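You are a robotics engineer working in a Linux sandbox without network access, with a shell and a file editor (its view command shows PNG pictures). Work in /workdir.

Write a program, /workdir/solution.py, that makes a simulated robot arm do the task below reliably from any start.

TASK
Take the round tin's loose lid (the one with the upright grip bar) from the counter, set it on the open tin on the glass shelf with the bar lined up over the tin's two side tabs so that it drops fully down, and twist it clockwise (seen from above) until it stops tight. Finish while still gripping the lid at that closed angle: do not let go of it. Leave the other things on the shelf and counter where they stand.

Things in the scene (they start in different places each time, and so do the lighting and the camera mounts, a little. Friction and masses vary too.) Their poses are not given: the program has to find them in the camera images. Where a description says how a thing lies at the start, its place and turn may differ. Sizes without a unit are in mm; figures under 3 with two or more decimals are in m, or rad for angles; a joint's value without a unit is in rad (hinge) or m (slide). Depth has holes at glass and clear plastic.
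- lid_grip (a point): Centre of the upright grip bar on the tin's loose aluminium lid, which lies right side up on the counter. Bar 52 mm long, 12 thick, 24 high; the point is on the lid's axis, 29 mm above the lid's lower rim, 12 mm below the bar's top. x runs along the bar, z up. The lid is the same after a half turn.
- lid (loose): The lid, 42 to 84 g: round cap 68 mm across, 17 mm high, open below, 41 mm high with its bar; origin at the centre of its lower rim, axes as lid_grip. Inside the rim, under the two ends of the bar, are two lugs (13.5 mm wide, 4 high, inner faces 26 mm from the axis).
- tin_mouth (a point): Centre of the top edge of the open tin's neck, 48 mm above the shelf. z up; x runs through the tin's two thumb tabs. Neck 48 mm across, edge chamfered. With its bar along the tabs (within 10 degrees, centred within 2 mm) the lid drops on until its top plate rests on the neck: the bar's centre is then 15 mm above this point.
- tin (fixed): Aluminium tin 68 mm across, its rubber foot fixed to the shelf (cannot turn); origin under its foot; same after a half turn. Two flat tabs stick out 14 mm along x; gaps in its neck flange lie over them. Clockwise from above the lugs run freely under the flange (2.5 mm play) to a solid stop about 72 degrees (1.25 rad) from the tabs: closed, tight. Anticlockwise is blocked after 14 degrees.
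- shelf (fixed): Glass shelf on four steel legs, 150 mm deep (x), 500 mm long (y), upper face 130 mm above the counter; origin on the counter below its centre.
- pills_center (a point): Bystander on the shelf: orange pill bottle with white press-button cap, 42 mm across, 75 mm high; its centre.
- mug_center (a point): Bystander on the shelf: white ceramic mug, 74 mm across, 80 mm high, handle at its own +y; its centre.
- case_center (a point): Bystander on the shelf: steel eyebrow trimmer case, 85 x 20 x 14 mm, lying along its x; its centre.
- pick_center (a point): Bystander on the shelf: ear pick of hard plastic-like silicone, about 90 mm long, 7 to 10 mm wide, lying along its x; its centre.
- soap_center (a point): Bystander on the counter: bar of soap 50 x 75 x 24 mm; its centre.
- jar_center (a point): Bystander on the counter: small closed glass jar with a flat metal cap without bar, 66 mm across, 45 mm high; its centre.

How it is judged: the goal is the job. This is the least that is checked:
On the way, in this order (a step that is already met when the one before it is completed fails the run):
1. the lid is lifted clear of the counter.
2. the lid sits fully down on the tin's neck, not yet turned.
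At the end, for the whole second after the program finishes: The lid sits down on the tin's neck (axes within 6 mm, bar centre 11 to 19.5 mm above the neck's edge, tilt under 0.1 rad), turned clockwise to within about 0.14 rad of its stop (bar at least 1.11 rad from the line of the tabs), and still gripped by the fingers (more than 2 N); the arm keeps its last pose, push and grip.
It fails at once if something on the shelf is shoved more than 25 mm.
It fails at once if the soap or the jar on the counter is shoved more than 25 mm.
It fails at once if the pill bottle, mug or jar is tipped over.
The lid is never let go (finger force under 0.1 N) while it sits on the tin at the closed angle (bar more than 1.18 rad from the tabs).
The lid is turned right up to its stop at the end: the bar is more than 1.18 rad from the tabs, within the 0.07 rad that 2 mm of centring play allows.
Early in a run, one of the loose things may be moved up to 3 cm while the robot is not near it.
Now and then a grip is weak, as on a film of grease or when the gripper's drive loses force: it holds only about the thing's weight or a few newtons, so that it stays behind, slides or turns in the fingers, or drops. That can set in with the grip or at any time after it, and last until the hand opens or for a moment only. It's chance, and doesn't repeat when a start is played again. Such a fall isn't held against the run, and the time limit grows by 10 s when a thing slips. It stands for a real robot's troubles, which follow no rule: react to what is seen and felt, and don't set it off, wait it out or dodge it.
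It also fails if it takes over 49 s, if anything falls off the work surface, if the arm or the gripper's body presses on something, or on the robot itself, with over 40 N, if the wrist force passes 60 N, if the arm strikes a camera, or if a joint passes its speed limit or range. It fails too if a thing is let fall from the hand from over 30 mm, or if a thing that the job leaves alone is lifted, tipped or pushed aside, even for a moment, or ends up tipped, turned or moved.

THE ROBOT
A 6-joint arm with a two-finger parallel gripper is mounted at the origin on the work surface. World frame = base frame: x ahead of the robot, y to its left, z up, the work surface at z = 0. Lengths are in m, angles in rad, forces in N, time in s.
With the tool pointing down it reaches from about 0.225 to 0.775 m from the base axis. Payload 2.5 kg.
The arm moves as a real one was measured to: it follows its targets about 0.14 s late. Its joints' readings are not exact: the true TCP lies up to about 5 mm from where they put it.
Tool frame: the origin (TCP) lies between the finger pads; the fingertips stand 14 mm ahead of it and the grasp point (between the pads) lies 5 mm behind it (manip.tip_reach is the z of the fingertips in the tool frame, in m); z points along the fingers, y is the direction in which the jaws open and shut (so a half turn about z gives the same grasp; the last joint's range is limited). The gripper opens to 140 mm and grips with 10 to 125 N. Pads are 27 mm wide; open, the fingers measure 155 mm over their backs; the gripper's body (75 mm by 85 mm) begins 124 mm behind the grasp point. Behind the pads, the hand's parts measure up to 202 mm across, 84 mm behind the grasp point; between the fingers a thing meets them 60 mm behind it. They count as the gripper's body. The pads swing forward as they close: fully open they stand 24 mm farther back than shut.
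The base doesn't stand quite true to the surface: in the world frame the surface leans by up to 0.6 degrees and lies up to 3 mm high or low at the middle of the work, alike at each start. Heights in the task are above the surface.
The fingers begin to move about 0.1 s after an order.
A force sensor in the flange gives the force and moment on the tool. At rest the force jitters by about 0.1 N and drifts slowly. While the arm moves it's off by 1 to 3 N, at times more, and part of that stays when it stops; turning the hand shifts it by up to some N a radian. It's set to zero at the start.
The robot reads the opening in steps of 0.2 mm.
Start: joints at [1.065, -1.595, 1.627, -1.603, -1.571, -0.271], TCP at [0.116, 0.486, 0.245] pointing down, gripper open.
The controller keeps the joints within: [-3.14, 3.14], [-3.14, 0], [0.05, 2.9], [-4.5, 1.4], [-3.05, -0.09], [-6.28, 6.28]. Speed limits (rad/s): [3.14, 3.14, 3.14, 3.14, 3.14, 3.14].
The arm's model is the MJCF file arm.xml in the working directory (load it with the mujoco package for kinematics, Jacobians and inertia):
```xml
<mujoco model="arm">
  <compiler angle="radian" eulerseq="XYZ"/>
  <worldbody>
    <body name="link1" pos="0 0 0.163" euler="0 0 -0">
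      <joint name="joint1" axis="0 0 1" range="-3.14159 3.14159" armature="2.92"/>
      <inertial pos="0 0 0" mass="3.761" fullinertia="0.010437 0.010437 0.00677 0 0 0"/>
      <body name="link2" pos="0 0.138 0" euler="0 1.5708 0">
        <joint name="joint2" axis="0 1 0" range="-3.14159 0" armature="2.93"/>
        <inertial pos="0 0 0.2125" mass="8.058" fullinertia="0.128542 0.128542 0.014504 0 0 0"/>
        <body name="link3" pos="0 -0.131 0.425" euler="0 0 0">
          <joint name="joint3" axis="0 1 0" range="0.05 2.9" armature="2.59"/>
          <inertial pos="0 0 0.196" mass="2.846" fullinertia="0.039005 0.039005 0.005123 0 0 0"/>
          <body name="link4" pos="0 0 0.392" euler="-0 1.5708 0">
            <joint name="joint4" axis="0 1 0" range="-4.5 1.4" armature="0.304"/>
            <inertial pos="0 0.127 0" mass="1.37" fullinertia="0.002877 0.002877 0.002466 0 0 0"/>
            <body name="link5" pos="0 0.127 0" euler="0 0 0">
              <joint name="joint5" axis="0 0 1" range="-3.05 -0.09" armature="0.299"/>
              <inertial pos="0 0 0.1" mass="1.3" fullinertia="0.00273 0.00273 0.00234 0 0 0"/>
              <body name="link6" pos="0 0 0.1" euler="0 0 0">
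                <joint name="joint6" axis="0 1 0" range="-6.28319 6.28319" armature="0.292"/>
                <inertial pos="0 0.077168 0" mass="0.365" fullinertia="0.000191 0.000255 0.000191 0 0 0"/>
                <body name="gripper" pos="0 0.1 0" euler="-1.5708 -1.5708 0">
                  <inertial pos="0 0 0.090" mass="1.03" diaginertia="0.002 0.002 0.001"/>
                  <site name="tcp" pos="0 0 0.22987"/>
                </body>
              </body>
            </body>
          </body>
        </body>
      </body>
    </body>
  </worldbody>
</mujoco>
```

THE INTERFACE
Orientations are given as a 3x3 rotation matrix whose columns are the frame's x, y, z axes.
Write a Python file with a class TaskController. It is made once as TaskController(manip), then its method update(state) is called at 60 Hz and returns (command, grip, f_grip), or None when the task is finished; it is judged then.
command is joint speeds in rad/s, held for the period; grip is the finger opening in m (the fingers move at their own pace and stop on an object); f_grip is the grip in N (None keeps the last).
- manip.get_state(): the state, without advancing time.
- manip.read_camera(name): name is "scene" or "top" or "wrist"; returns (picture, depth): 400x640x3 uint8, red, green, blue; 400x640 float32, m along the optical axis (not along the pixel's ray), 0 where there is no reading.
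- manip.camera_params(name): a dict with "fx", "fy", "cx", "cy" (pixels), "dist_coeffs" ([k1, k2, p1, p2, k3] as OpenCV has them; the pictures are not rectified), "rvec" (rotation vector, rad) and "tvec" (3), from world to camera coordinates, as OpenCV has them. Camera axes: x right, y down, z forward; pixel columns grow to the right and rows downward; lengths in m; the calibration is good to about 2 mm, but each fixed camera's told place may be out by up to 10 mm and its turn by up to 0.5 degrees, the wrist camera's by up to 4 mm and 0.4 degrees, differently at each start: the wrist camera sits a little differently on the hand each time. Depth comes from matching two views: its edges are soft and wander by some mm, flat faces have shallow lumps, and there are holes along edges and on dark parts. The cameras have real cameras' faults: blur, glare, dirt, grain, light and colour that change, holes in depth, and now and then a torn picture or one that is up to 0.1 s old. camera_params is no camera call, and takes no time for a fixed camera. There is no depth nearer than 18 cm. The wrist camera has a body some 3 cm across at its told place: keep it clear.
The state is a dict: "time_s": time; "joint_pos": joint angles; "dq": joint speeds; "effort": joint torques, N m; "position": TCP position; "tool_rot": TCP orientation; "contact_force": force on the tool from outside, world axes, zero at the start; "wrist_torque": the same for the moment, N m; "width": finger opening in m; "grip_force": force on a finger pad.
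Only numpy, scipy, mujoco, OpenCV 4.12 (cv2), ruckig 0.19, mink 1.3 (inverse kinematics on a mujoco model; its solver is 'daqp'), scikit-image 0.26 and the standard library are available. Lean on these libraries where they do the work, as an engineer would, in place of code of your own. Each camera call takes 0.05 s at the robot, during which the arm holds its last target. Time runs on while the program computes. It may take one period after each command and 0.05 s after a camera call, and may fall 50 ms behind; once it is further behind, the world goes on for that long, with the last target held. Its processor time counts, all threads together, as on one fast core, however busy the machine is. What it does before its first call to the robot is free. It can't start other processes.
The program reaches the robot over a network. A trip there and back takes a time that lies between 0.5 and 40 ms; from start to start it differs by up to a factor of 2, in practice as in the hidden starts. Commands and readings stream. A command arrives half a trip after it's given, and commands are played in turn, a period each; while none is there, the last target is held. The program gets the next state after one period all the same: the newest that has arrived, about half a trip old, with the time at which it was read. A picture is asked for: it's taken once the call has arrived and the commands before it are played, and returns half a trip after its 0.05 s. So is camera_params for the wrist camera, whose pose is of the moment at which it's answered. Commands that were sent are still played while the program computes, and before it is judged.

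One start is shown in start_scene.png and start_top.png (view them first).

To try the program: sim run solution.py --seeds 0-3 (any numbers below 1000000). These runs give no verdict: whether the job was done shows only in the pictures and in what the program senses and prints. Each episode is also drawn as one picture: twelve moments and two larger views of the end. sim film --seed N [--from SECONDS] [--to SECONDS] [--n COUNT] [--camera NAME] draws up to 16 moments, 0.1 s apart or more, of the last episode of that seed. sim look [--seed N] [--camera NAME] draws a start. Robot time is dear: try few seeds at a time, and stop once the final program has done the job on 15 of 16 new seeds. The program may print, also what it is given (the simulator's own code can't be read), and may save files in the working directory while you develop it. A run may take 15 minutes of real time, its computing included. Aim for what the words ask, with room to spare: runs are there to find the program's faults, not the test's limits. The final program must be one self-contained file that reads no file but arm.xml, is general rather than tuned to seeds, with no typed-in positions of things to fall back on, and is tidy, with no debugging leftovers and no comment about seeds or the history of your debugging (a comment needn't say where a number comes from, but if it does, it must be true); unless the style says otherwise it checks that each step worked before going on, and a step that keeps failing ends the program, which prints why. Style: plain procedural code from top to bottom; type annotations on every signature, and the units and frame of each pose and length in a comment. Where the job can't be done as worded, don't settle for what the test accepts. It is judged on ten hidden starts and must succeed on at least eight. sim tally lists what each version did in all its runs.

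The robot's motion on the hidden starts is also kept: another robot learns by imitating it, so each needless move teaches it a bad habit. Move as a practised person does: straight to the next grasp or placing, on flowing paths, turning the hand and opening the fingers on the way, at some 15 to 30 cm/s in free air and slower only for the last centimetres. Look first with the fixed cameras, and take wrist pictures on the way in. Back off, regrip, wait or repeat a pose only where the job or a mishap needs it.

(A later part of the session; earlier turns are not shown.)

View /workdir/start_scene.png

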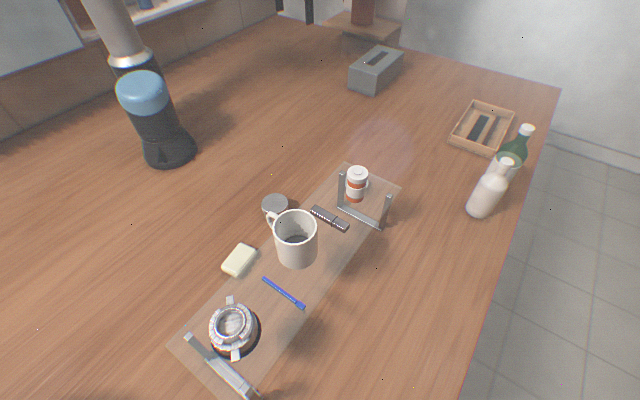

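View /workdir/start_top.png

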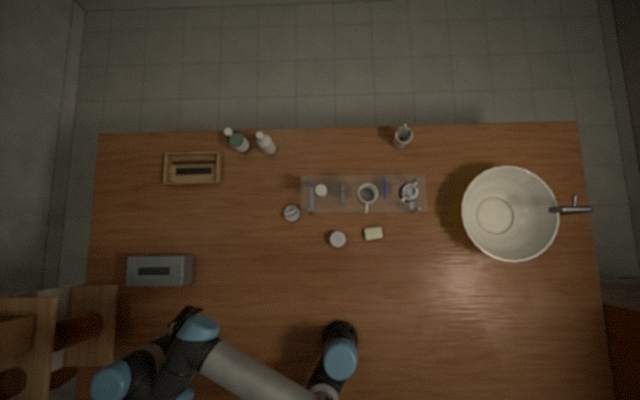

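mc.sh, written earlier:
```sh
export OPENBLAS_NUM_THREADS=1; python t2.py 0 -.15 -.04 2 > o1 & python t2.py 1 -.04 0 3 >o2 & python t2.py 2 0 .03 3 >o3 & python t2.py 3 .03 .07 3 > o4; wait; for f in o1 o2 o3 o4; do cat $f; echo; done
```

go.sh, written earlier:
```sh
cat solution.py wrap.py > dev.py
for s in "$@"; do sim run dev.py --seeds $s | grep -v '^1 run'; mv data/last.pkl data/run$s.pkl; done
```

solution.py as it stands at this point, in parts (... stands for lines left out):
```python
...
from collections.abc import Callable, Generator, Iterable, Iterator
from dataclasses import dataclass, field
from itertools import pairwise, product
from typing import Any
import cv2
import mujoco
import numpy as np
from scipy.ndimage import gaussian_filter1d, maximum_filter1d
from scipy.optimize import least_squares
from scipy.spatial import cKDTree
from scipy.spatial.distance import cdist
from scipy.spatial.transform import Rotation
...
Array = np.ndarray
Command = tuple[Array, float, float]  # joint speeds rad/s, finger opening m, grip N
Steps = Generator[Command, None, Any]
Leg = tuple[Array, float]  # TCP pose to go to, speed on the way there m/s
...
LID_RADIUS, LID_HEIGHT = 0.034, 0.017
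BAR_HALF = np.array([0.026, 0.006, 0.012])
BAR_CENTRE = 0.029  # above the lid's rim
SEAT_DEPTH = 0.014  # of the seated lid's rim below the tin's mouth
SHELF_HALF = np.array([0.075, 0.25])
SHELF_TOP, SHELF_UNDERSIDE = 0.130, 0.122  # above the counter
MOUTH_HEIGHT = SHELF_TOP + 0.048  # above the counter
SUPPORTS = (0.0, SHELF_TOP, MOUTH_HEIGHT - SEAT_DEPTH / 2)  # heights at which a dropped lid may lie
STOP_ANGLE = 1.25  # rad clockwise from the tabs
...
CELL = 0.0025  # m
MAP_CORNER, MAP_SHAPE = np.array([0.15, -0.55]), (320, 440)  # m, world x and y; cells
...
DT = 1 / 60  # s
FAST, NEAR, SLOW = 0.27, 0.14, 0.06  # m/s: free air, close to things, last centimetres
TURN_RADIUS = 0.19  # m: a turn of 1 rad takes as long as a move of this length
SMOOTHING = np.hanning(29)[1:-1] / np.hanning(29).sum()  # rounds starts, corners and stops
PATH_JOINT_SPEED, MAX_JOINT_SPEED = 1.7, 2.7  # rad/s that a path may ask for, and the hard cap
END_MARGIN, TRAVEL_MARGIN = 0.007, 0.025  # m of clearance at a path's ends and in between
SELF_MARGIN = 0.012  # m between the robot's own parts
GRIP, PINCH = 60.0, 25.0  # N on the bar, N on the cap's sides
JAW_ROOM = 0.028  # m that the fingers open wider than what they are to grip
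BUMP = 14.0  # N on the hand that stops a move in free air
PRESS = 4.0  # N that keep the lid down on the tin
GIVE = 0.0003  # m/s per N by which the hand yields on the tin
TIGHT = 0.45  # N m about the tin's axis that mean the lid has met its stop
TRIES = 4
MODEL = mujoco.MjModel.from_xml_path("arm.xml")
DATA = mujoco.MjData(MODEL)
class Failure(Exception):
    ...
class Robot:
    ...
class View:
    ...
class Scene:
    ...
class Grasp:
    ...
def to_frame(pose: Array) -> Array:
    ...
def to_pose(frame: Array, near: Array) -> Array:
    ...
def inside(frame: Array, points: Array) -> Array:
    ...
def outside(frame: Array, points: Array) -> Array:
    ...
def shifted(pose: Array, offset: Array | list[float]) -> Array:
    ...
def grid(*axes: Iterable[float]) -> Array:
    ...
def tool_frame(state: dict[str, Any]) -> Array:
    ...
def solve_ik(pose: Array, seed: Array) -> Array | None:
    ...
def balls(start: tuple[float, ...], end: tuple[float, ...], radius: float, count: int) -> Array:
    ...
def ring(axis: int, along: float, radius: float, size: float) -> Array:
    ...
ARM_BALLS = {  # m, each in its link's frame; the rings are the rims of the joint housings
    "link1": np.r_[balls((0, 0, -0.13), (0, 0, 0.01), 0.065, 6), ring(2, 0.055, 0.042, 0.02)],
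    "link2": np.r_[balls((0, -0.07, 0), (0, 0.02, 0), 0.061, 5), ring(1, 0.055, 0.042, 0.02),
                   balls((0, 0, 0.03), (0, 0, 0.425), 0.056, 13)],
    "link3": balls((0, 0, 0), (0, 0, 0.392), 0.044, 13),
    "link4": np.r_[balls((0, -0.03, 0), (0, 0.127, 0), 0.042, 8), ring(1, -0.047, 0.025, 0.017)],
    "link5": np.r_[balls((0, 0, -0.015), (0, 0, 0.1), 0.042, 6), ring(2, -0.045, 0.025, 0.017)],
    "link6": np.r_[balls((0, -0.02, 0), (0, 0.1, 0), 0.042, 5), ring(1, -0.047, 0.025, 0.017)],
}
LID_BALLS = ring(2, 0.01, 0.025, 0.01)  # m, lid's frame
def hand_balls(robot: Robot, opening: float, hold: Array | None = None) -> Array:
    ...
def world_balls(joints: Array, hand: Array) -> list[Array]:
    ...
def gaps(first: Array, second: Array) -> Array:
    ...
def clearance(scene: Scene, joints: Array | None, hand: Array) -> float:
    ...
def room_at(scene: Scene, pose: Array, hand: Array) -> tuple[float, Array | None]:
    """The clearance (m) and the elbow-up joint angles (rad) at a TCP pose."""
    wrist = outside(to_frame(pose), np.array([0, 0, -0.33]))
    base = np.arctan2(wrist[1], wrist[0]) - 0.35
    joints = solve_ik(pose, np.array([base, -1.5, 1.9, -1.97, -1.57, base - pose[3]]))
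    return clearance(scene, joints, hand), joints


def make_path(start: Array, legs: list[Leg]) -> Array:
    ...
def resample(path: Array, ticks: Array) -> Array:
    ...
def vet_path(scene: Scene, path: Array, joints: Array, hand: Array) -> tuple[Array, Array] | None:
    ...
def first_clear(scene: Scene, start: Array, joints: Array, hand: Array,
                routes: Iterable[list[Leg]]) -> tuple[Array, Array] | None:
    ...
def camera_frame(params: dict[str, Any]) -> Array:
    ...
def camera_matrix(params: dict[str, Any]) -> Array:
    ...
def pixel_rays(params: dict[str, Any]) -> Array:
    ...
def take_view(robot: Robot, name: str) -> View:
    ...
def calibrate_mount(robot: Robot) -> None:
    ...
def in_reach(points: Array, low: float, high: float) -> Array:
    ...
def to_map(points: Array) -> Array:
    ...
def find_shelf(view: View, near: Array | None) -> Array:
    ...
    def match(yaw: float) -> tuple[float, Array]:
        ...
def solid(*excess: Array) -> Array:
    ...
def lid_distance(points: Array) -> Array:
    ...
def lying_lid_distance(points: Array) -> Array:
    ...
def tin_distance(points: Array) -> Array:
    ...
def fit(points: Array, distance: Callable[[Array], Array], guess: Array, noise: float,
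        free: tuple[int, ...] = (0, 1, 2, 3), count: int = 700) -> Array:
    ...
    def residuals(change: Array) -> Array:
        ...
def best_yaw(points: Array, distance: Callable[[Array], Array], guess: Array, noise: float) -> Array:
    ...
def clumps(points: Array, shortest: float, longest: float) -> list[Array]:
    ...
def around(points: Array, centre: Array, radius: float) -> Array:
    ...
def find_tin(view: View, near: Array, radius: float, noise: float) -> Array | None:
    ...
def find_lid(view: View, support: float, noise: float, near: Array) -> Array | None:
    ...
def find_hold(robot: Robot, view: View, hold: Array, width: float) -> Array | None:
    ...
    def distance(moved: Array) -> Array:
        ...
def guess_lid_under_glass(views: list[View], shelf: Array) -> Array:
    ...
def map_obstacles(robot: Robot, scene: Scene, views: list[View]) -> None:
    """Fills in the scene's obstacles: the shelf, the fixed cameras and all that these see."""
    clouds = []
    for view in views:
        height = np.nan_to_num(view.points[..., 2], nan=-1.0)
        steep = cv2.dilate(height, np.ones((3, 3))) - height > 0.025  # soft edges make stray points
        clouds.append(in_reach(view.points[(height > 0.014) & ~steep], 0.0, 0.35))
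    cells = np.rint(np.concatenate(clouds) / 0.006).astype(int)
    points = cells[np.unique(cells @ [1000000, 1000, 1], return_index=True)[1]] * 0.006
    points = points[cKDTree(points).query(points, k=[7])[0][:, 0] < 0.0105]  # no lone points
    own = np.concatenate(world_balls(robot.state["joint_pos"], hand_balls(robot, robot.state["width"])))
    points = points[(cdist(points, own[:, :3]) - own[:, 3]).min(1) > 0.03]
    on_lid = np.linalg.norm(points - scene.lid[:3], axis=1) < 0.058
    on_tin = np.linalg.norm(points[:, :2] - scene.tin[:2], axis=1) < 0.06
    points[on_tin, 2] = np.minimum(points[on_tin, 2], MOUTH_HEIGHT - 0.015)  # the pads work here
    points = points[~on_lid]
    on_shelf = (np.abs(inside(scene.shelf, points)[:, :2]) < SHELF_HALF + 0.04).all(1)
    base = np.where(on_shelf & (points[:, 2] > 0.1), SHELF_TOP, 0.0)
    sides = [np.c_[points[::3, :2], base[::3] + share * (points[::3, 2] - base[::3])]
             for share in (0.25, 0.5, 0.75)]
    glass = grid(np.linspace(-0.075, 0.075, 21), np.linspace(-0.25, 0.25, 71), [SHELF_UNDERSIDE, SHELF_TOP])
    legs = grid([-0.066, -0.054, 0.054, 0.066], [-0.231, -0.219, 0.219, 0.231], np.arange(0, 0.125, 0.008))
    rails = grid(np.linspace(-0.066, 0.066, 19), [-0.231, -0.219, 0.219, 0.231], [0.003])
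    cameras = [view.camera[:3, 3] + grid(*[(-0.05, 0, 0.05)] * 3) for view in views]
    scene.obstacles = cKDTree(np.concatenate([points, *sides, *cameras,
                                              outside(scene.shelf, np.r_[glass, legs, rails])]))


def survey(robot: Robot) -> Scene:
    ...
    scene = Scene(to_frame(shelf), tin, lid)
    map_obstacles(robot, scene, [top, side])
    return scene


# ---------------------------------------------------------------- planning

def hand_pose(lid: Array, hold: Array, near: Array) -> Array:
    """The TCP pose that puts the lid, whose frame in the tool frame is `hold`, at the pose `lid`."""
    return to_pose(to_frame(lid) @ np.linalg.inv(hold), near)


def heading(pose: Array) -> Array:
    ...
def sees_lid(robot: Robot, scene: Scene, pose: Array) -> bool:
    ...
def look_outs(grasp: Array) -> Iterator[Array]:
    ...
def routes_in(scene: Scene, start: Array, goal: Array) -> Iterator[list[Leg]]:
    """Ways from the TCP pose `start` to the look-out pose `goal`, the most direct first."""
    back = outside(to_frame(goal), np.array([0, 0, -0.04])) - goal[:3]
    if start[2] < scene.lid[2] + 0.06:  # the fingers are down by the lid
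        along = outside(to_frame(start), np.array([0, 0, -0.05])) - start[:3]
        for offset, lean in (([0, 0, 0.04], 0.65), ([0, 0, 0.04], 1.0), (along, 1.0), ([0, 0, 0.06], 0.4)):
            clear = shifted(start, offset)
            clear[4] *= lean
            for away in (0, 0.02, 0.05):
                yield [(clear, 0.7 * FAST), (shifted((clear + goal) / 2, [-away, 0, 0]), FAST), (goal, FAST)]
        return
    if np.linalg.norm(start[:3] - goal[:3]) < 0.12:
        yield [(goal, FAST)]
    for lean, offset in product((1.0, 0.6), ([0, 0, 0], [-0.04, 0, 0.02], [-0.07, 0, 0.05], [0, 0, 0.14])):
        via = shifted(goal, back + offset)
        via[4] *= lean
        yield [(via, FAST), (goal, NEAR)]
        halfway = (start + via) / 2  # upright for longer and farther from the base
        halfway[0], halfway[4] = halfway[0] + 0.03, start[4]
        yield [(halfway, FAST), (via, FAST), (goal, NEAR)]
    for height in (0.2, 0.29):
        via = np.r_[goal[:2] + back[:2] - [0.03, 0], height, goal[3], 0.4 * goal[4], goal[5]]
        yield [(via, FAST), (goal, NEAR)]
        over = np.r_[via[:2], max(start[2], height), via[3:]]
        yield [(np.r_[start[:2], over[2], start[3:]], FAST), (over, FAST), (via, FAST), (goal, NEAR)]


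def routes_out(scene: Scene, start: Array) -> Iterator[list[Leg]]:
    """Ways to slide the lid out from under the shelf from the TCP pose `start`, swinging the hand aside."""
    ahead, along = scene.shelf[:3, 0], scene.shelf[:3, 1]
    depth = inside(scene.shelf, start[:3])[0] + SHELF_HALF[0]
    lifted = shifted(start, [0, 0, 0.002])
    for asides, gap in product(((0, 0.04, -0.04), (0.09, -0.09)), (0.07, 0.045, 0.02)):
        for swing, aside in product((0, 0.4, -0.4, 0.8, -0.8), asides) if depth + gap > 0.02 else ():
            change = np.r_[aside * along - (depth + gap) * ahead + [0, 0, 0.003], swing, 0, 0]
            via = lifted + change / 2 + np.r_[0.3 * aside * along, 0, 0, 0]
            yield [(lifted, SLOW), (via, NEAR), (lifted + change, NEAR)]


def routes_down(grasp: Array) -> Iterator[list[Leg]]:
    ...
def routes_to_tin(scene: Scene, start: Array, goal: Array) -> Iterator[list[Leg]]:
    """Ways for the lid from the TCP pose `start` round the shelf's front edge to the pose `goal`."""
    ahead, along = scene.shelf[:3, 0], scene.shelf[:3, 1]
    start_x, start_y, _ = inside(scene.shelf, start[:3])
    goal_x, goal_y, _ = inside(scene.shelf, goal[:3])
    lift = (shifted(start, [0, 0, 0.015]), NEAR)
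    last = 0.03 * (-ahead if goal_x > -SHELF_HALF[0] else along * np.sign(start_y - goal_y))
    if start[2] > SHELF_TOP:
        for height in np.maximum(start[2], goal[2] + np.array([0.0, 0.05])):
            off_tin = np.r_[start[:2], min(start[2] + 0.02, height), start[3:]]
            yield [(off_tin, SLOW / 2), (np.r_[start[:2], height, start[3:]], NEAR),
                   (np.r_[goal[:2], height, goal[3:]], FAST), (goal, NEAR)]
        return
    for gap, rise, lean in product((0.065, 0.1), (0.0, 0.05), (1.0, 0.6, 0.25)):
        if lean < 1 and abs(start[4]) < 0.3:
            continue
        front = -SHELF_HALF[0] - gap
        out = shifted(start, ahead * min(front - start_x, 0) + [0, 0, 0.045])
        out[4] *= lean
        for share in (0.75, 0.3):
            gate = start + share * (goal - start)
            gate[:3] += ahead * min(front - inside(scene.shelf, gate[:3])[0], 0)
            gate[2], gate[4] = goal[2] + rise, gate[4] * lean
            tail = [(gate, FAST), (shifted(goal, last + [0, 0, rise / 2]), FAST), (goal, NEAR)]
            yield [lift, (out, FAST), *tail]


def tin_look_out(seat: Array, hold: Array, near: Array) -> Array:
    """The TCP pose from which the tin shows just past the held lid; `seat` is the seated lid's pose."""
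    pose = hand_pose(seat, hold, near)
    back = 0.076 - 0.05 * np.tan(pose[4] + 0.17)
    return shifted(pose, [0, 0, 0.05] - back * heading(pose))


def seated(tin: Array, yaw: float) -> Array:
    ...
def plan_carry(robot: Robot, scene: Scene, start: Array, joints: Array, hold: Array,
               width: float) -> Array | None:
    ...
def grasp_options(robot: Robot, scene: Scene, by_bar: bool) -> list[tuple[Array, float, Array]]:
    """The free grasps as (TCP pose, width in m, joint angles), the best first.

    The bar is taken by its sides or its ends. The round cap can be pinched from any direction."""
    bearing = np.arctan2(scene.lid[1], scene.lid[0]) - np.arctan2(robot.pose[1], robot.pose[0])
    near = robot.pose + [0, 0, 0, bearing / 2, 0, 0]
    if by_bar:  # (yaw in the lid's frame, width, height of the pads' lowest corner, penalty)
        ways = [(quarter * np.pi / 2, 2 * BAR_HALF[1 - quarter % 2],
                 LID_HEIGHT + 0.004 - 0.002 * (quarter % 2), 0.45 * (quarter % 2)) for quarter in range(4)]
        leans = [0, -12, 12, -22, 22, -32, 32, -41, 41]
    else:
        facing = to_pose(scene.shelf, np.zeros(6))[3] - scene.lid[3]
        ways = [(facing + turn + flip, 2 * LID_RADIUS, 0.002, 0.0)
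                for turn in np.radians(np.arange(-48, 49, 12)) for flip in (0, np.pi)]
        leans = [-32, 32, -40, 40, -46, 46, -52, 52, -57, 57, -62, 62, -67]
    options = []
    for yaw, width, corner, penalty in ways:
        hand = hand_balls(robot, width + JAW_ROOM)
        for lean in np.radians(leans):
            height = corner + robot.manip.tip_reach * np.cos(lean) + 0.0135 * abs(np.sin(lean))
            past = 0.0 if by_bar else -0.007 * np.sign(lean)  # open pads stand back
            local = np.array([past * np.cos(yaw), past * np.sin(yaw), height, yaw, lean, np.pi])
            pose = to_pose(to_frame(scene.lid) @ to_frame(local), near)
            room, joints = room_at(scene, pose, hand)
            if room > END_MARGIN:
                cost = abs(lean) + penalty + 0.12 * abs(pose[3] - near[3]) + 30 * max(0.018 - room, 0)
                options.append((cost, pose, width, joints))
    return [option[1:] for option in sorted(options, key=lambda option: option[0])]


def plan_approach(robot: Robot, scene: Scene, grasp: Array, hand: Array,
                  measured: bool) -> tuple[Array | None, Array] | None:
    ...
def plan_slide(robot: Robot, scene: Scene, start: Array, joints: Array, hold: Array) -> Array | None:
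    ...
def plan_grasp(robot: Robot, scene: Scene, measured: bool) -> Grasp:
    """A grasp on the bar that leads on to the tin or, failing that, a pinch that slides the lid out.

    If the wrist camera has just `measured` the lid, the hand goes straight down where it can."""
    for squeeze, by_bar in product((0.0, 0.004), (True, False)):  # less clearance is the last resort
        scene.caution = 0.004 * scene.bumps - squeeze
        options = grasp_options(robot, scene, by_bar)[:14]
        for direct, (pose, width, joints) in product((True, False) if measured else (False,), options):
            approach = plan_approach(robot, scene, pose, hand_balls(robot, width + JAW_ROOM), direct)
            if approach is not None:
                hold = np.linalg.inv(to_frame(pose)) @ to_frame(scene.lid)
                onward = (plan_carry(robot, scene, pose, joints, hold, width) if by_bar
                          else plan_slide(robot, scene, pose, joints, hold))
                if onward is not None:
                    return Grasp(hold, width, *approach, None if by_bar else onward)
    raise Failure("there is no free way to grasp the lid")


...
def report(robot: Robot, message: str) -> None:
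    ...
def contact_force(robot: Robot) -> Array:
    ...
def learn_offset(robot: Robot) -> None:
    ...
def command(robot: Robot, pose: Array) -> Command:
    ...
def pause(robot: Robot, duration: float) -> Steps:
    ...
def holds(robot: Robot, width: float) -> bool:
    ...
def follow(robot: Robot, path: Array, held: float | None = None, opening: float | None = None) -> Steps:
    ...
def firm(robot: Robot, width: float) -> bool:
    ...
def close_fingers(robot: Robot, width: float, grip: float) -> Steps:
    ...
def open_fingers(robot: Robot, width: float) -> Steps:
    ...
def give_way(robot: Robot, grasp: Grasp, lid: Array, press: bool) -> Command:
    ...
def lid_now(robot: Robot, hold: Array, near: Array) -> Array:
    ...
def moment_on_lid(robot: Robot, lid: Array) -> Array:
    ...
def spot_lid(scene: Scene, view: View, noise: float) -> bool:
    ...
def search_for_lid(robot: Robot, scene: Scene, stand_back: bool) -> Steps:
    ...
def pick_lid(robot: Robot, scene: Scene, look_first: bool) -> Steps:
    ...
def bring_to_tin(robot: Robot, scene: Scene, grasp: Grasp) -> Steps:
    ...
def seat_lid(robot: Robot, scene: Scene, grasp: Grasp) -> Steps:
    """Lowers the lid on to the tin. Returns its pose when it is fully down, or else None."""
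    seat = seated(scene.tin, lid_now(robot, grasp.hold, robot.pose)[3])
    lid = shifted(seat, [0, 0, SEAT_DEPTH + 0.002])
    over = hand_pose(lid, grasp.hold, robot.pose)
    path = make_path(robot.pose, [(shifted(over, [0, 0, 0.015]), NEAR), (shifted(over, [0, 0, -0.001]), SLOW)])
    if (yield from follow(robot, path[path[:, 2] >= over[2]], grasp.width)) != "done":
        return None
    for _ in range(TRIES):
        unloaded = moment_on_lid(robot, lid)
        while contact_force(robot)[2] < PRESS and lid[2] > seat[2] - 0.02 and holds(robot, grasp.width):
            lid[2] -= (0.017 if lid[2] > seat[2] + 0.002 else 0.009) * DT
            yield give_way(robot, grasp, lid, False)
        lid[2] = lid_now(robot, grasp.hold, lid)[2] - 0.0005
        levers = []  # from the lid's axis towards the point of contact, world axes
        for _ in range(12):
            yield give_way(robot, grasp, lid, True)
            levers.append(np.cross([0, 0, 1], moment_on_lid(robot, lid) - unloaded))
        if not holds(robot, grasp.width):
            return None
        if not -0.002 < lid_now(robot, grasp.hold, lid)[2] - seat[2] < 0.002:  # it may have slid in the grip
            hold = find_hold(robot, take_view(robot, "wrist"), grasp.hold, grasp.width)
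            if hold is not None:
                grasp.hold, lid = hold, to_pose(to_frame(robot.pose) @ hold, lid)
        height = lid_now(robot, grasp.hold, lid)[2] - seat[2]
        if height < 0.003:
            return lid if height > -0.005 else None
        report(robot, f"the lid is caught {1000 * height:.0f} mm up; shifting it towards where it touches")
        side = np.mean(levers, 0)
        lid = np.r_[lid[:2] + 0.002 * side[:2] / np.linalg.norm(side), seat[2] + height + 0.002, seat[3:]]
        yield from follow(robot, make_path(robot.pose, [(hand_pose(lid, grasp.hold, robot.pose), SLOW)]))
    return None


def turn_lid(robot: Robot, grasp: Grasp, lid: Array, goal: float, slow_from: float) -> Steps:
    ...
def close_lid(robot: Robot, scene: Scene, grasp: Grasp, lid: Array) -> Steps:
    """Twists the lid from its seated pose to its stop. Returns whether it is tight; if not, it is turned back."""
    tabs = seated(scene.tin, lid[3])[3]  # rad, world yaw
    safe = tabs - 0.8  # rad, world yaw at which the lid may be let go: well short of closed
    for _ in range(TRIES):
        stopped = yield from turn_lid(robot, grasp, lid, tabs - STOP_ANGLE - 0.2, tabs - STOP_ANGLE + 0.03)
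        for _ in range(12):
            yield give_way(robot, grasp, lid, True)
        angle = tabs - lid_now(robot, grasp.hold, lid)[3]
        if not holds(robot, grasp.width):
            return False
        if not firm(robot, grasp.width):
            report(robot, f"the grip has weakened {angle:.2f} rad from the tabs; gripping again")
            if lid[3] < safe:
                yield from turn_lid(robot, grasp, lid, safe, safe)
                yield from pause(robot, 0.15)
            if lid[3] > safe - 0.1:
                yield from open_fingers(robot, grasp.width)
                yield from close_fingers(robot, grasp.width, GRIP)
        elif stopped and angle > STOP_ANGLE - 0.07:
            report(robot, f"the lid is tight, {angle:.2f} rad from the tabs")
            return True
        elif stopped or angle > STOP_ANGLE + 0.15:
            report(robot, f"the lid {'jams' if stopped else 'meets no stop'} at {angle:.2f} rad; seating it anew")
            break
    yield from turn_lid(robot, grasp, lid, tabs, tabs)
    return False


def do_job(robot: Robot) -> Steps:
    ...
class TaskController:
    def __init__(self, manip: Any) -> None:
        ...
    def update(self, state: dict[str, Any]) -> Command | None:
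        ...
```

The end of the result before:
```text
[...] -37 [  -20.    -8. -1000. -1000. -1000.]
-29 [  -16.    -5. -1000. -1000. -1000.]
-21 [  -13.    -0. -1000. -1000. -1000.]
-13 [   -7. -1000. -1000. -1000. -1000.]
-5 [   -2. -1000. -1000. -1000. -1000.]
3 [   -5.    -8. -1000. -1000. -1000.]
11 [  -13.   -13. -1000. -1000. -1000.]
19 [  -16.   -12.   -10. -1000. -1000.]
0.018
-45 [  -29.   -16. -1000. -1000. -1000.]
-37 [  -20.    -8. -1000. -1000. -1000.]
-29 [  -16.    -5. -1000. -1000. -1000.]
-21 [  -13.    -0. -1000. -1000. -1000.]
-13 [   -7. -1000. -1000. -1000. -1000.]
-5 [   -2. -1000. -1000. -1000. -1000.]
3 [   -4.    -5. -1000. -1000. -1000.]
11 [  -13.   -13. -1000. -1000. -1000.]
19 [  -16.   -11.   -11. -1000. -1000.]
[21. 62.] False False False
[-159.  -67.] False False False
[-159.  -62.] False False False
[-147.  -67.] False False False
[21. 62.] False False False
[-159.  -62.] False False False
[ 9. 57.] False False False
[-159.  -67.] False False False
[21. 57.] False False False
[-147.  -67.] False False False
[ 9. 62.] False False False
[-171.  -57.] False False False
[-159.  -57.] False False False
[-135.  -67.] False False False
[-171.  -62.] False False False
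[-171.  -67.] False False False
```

```bash
cd /workdir; python - <<'E'
s=open('solution.py').read()
def rep(a,b):
    global s
    assert s.count(a)==1,(s.count(a),a); s=s.replace(a,b)
rep('raise Failure("there is no free way to grasp the lid")','raise Failure("no upright lid was found that the hand can reach without touching anything")')
rep('''"""Twists the lid from its seated pose to its stop. Returns whether it is tight; if not, it is turned back."""''','''"""Twists the lid from its seated pose to its stop. Returns whether it is tight, or else turns it back."""''')
rep('''def hand_pose(lid''','''# Lengths in the routes below are in m along world axes, or in the frame they are passed through.

def hand_pose(lid''') if False else None
rep("    start_x, start_y, _ = inside(scene.shelf, start[:3])\n","    start_x, start_y, _ = inside(scene.shelf, start[:3])  # m, shelf's frame, as is the goal below\n")
rep("        front = -SHELF_HALF[0] - gap\n","        front = -SHELF_HALF[0] - gap  # m, shelf's x at which the lid may rise past the glass\n")
rep("    depth = inside(scene.shelf, start[:3])[0] + SHELF_HALF[0]\n","    depth = inside(scene.shelf, start[:3])[0] + SHELF_HALF[0]  # m behind the shelf's front edge\n")
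rep("    back = 0.076 - 0.05 * np.tan(pose[4] + 0.17)\n","    back = 0.076 - 0.05 * np.tan(pose[4] + 0.17)  # m, horizontal, away from the camera's side\n")
rep("    back = outside(to_frame(goal), np.array([0, 0, -0.04])) - goal[:3]\n","    back = outside(to_frame(goal), np.array([0, 0, -0.04])) - goal[:3]  # m, world, up the fingers\n")
rep("            past = 0.0 if by_bar else -0.007 * np.sign(lean)  # open pads stand back\n            local = np.array([past * np.cos(yaw), past * np.sin(yaw), height, yaw, lean, np.pi])\n","            past = 0.0 if by_bar else -0.007 * np.sign(lean)  # m beyond the axis: open pads stand back\n            local = np.r_[past * np.cos(yaw), past * np.sin(yaw), height, yaw, lean, np.pi]  # lid's frame\n")
rep("# (yaw in the lid's frame, width, height of the pads' lowest corner, penalty)","# (yaw in the lid's frame rad, width m, pads' lowest corner above the rim m, penalty)")
rep("    glass = grid(np.linspace(-0.075","    # The shelf's glass, legs and foot rails, m, in its own frame.\n    glass = grid(np.linspace(-0.075")
rep("        height = lid_now(robot, grasp.hold, lid)[2] - seat[2]\n","        height = lid_now(robot, grasp.hold, lid)[2] - seat[2]  # m above fully down\n")
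rep("    wrist = outside(to_frame(pose), np.array([0, 0, -0.33]))\n","    wrist = outside(to_frame(pose), np.array([0, 0, -0.33]))  # m, world\n")
open('solution.py','w').write(s)
import ast
t=ast.parse(s)
for n in ast.walk(t):
    if isinstance(n,ast.FunctionDef):
        assert n.returns and all(a.annotation or a.arg=='self' for a in n.args.args),n.name
        if s.count(n.name)<2: print('unused',n.name)
print(max(map(len,s.splitlines())),len(s.splitlines()))
E
sim run solution.py --seeds 1000-1007
```

```text
unused __init__
unused update
114 1175
seed 1000: ran (13.89 s, 0.46 s of it while the program computed)
  peaks (forces smoothed over 0.04 s; joint_speed as a share of its limit): {'wrist_N': 5.49, 'joint_speed': 0.36}
  printed:
     12.6 s: the lid is tight, 1.25 rad from the tabs
seed 1001: ran (13.68 s, 0.24 s of it while the program computed)
  peaks (forces smoothed over 0.04 s; joint_speed as a share of its limit): {'wrist_N': 6.62, 'joint_speed': 0.35}
  printed:
     12.4 s: the lid is tight, 1.24 rad from the tabs
seed 1002: ran (13.27 s, 0.28 s of it while the program computed)
  peaks (forces smoothed over 0.04 s; joint_speed as a share of its limit): {'wrist_N': 5.82, 'joint_speed': 0.47}
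  printed:
     12.0 s: the lid is tight, 1.24 rad from the tabs
seed 1003: ran (13.72 s, 0.18 s of it while the program computed)
  peaks (forces smoothed over 0.04 s; joint_speed as a share of its limit): {'wrist_N': 4.57, 'joint_speed': 0.4}
  printed:
     10.4 s: the grip has weakened 0.30 rad from the tabs; gripping again
     12.4 s: the lid is tight, 1.27 rad from the tabs
seed 1004: ran (12.44 s, 0.45 s of it while the program computed)
  peaks (forces smoothed over 0.04 s; joint_speed as a share of its limit): {'wrist_N': 7.25, 'joint_speed': 0.35}
  printed:
     11.1 s: the lid is tight, 1.23 rad from the tabs
seed 1005: ran (13.51 s, 0.18 s of it while the program computed)
  peaks (forces smoothed over 0.04 s; joint_speed as a share of its limit): {'wrist_N': 6.19, 'joint_speed': 0.53}
  printed:
     12.2 s: the lid is tight, 1.24 rad from the tabs
seed 1006: ran (13.64 s, 0.47 s of it while the program computed)
  peaks (forces smoothed over 0.04 s; joint_speed as a share of its limit): {'wrist_N': 6.94, 'joint_speed': 0.39}
  printed:
     10.1 s: the grip has weakened 0.00 rad from the tabs; gripping again
     12.3 s: the lid is tight, 1.25 rad from the tabs
seed 1007: ran (14.12 s, 0.21 s of it while the program computed)
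  peaks (forces smoothed over 0.04 s; joint_speed as a share of its limit): {'wrist_N': 5.69, 'joint_speed': 0.35}
  printed:
     12.8 s: the lid is tight, 1.24 rad from the tabs
seed 1000 drawn, picture: /workdir/pics/film_39_1000.png
seed 1001 drawn, picture: /workdir/pics/film_39_1001.png
seed 1002 drawn, picture: /workdir/pics/film_39_1002.png
seed 1003 drawn, picture: /workdir/pics/film_39_1003.png
seed 1004 drawn, picture: /workdir/pics/film_39_1004.png
seed 1005 drawn, picture: /workdir/pics/film_39_1005.png
seed 1006 drawn, picture: /workdir/pics/film_39_1006.png
seed 1007 drawn, picture: /workdir/pics/film_39_1007.png
8 run
```

```bash
cd /workdir; sim run solution.py --seeds 1008-1015 | grep -v drawn; python - <<'E'
import cv2,glob,numpy as np
t=[];u=[]
for s in range(1000,1016):
    i=cv2.imread(glob.glob(f'pics/film_*_{s}.png')[-1]); w=cv2.resize(i[675+150:675+370,205:425],(380,380),interpolation=cv2.INTER_CUBIC); cv2.putText(w,str(s),(5,25),0,.8,(0,255,255),2); t.append(w)
    u.append(np.hstack([i[:225,:300],i[450:675,900:1200]]))
cv2.imwrite('a.png',np.vstack([np.hstack(t[r*4:r*4+4]) for r in range(4)]))
cv2.imwrite('b.png',np.vstack([np.hstack(u[r*2:r*2+2]) for r in range(8)]))
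E
```

View /workdir/a.png

View /workdir/b.png

```text
seed 1008: ran (12.23 s, 0.44 s of it while the program computed)
  peaks (forces smoothed over 0.04 s; joint_speed as a share of its limit): {'wrist_N': 6.89, 'joint_speed': 0.35}
  printed:
     10.9 s: the lid is tight, 1.28 rad from the tabs
seed 1009: ran (12.95 s, 0.23 s of it while the program computed)
  peaks (forces smoothed over 0.04 s; joint_speed as a share of its limit): {'wrist_N': 7.48, 'joint_speed': 0.35}
  printed:
     11.6 s: the lid is tight, 1.29 rad from the tabs
seed 1010: ran (15.42 s, 0.34 s of it while the program computed)
  peaks (forces smoothed over 0.04 s; joint_speed as a share of its limit): {'wrist_N': 5.8, 'joint_speed': 0.41}
  printed:
      5.3 s: the lid has slipped out of the fingers
     14.1 s: the lid is tight, 1.23 rad from the tabs
seed 1011: ran (13.16 s, 0.38 s of it while the program computed)
  peaks (forces smoothed over 0.04 s; joint_speed as a share of its limit): {'wrist_N': 6.75, 'joint_speed': 0.35}
  printed:
     11.8 s: the lid is tight, 1.22 rad from the tabs
seed 1012: ran (12.69 s, 0.45 s of it while the program computed)
  peaks (forces smoothed over 0.04 s; joint_speed as a share of its limit): {'wrist_N': 6.86, 'joint_speed': 0.35}
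  printed:
     11.4 s: the lid is tight, 1.29 rad from the tabs
seed 1013: ran (12.42 s, 0.33 s of it while the program computed)
  peaks (forces smoothed over 0.04 s; joint_speed as a share of its limit): {'wrist_N': 6.82, 'joint_speed': 0.35}
  printed:
     11.1 s: the lid is tight, 1.22 rad from the tabs
seed 1014: ran (13.23 s, 0.46 s of it while the program computed)
  peaks (forces smoothed over 0.04 s; joint_speed as a share of its limit): {'wrist_N': 6.04, 'joint_speed': 0.52}
  printed:
     11.9 s: the lid is tight, 1.25 rad from the tabs
seed 1015: ran (12.61 s, 0.41 s of it while the program computed)
  peaks (forces smoothed over 0.04 s; joint_speed as a share of its limit): {'wrist_N': 5.83, 'joint_speed': 0.35}
  printed:
     11.3 s: the lid is tight, 1.22 rad from the tabs
8 run
```

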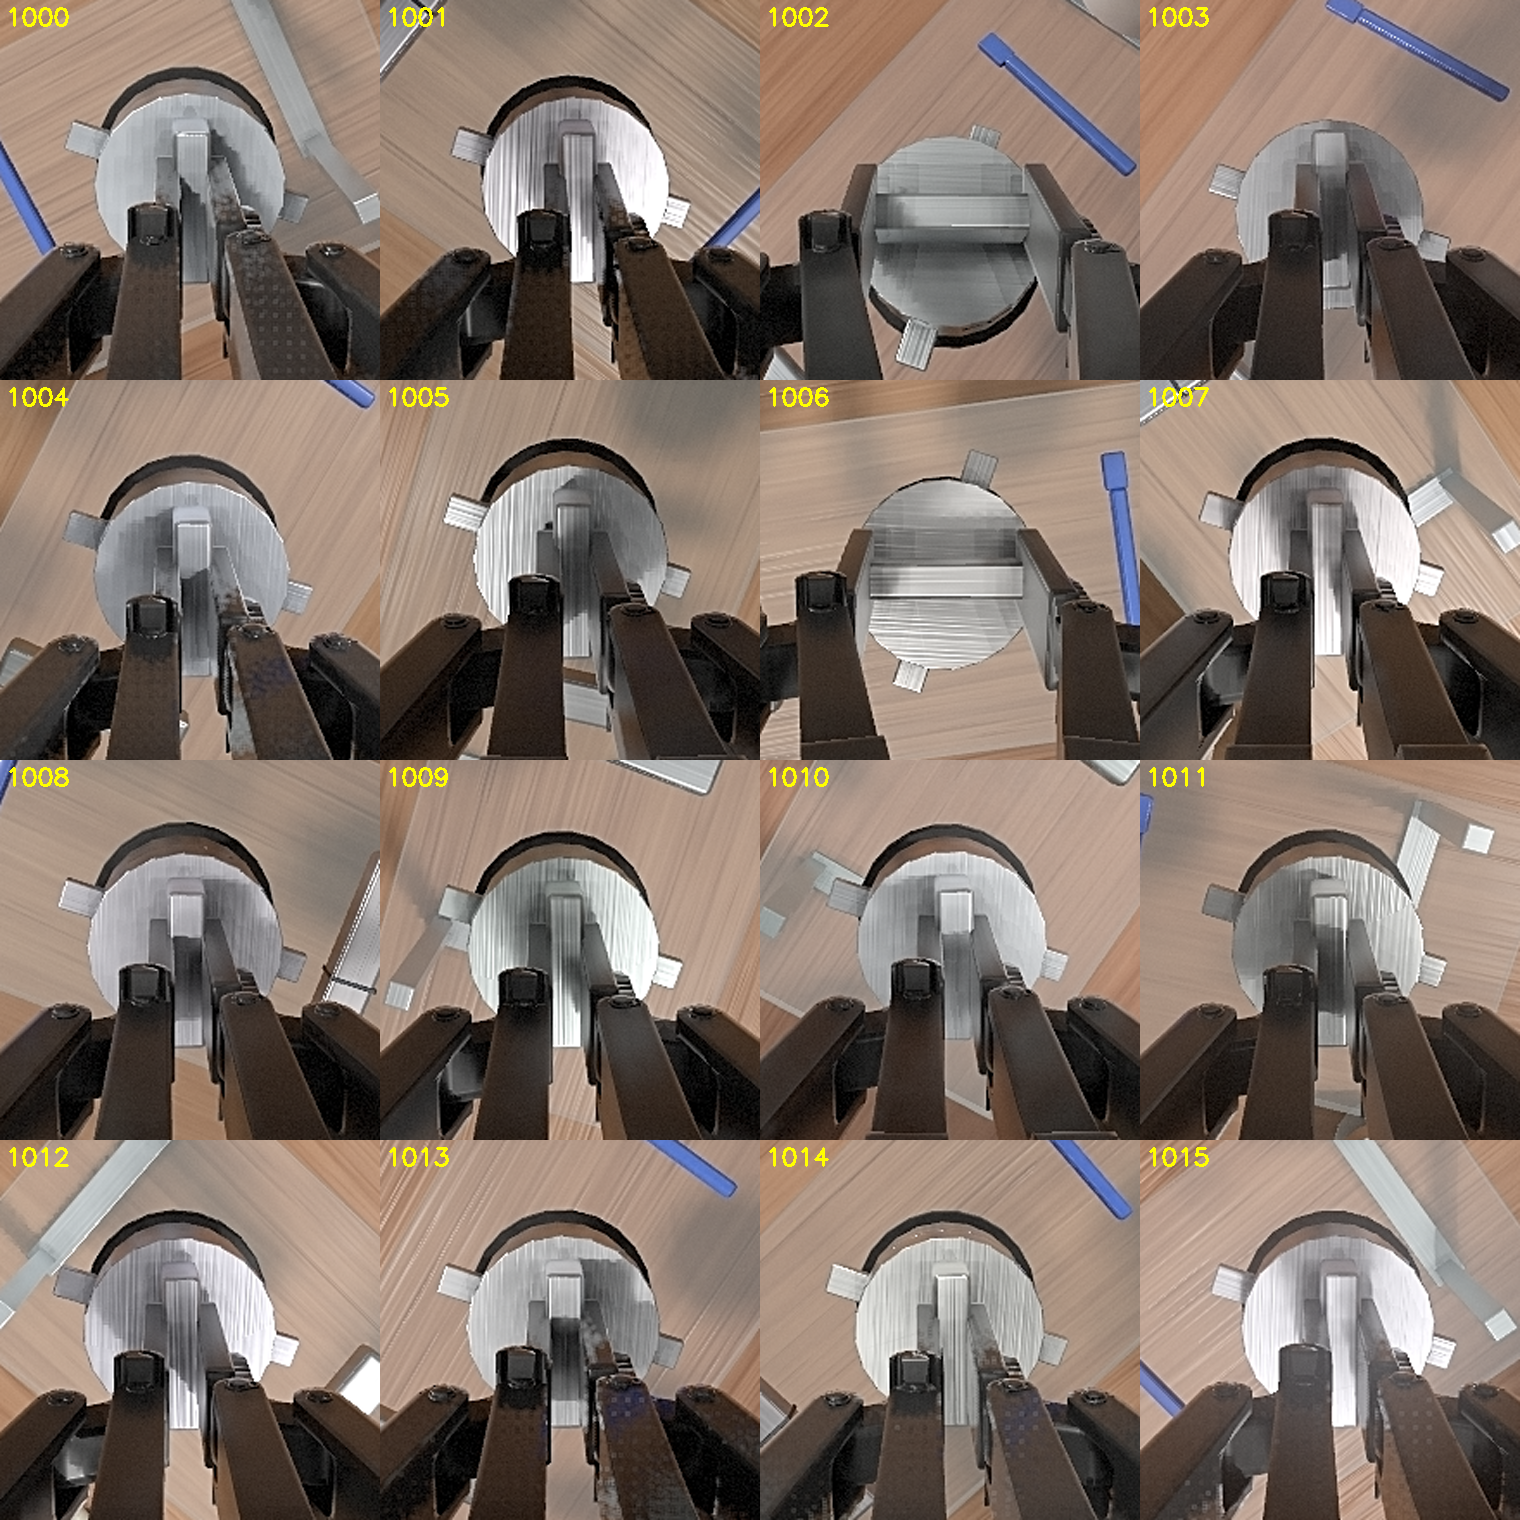

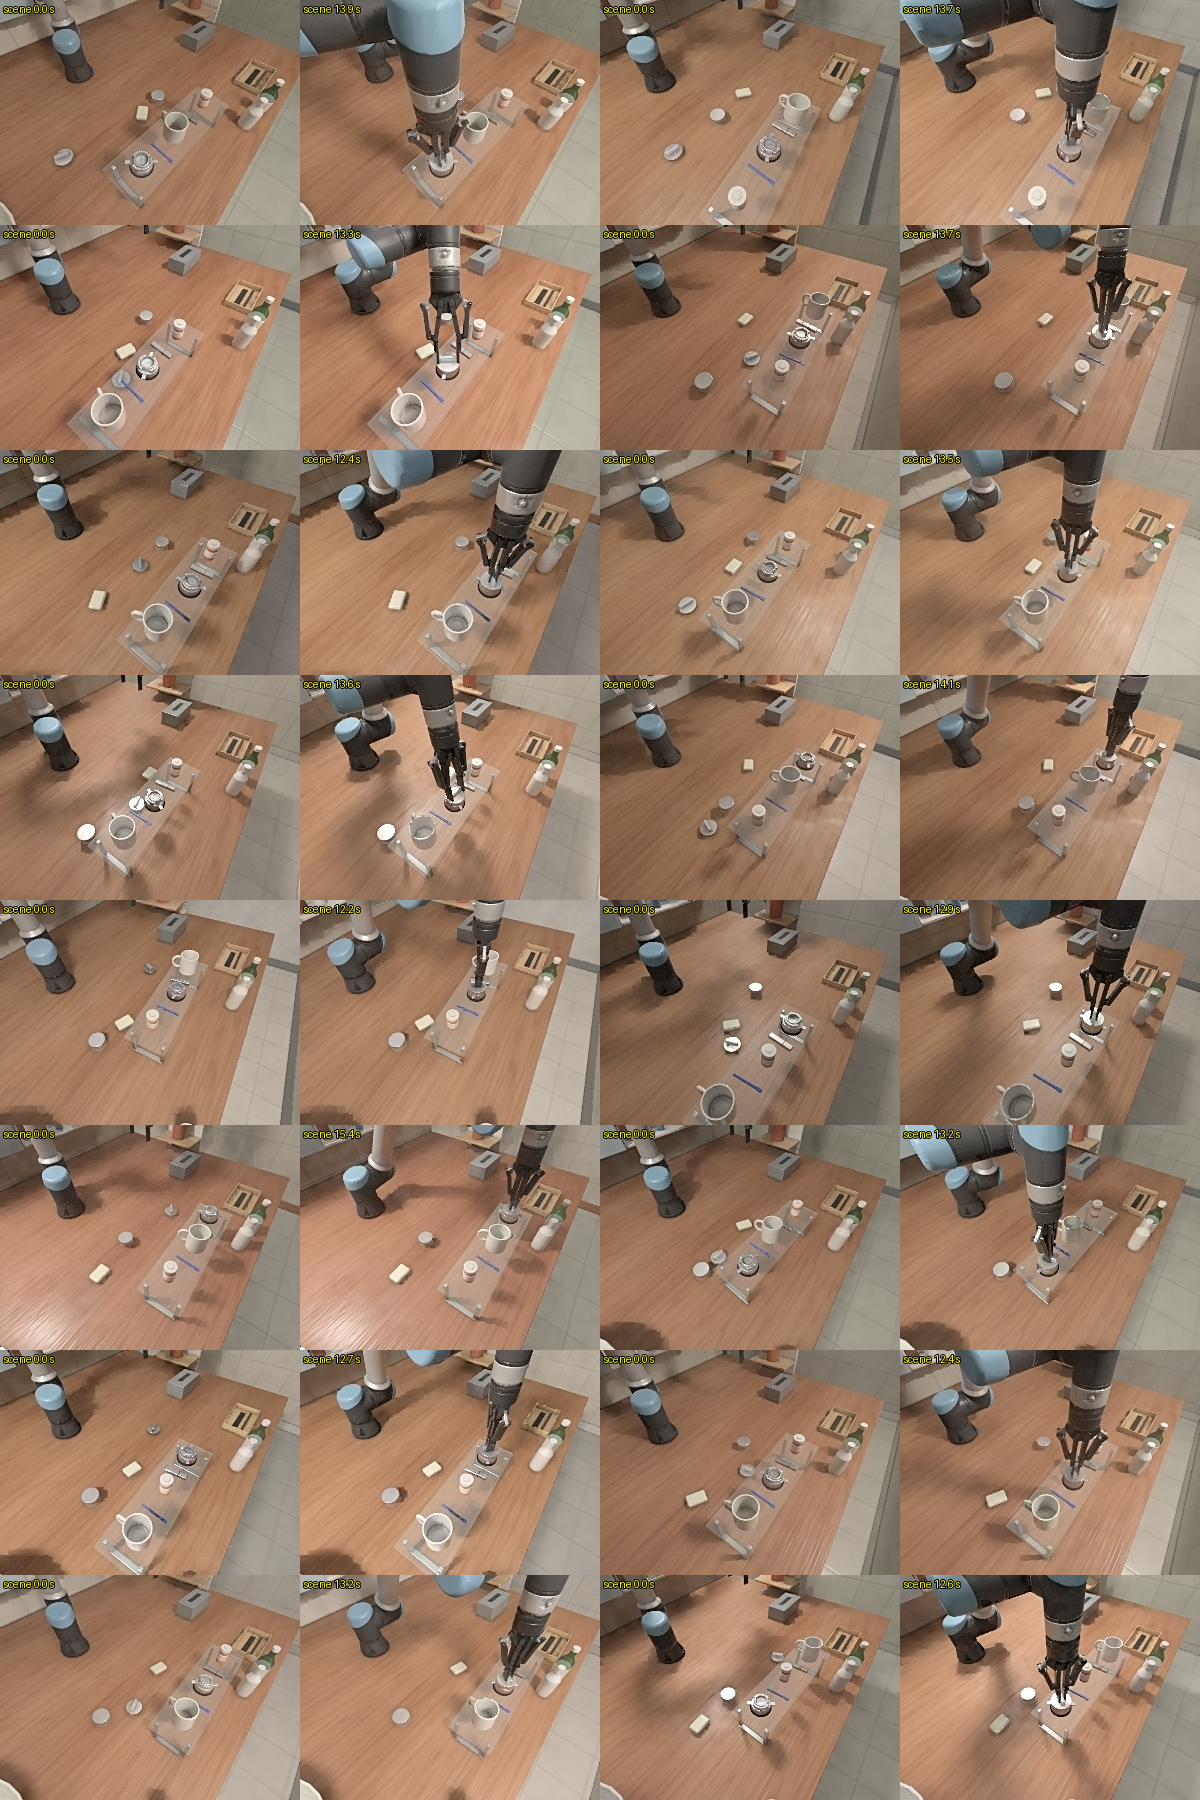

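```bash
cd /workdir; bash mc.sh > /dev/null; cat o1 o2 o3 o4 | wc -l; cat o1 o2 o3 o4 | grep NONE; sim tally | tail -30; mkdir -p dev && mv base.py cap.py dev.py e1.py off.py t?.py tr.py ut.py vw.py wrap.py go.sh mc.sh o? a.png b.png c.png data dev/; rm -rf __pycache__; ls; grep -n -i -e seed -e debug solution.py
```

```text
81
0 d 0.030 [0.52  0.218 0.    0.937]  NONE 0 5 t2.05
version 1, cap.py: 1 runs, on seeds 0; peak wrist force 0 N, highest fall 0 mm, largest shift of a thing to be left alone 0 mm
version 2, cap.py: 11 runs, on seeds 1-11; peak wrist force 0 N, highest fall 0 mm, largest shift of a thing to be left alone 0 mm
version 3, e1.py: 1 runs, on seeds 1; peak wrist force 1 N, highest fall 0 mm, largest shift of a thing to be left alone 0 mm
version 4, dev.py: 1 runs, on seeds 1; peak wrist force 4 N, highest fall 0 mm, largest shift of a thing to be left alone 0 mm
version 5, dev.py: 1 runs, on seeds 1; peak wrist force 8 N, highest fall 0 mm, largest shift of a thing to be left alone 0 mm
version 6, dev.py: 3 runs, on seeds 0,2,11; peak wrist force 11 N, highest fall 0 mm, largest shift of a thing to be left alone 0 mm
version 7, dev.py: 4 runs, on seeds 5-6,8-9; peak wrist force 10 N, highest fall 155 mm, largest shift of a thing to be left alone 0 mm
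version 8, dev.py: 6 runs, on seeds 4,7,21,23,47,55; peak wrist force 9 N, highest fall 1 mm, largest shift of a thing to be left alone 0 mm
version 9, dev.py: 3 runs, on seeds 4,8; peak wrist force 12 N, highest fall 68 mm, largest shift of a thing to be left alone 2 mm
version 10, solution.py as it stands: 16 runs, on seeds 1000-1015; peak wrist force 8 N, highest fall 0 mm, largest shift of a thing to be left alone 0 mm
arm.xml
dev
pics
solution.py
start_scene.png
start_top.png
160:def solve_ik(pose: Array, seed: Array) -> Array | None:
161:    """Joint angles (rad) near `seed` for a TCP pose, or None if it is out of reach."""
164:    DATA.qpos[:] = seed
mv: cannot stat 'tr.py': No such file or directory
```

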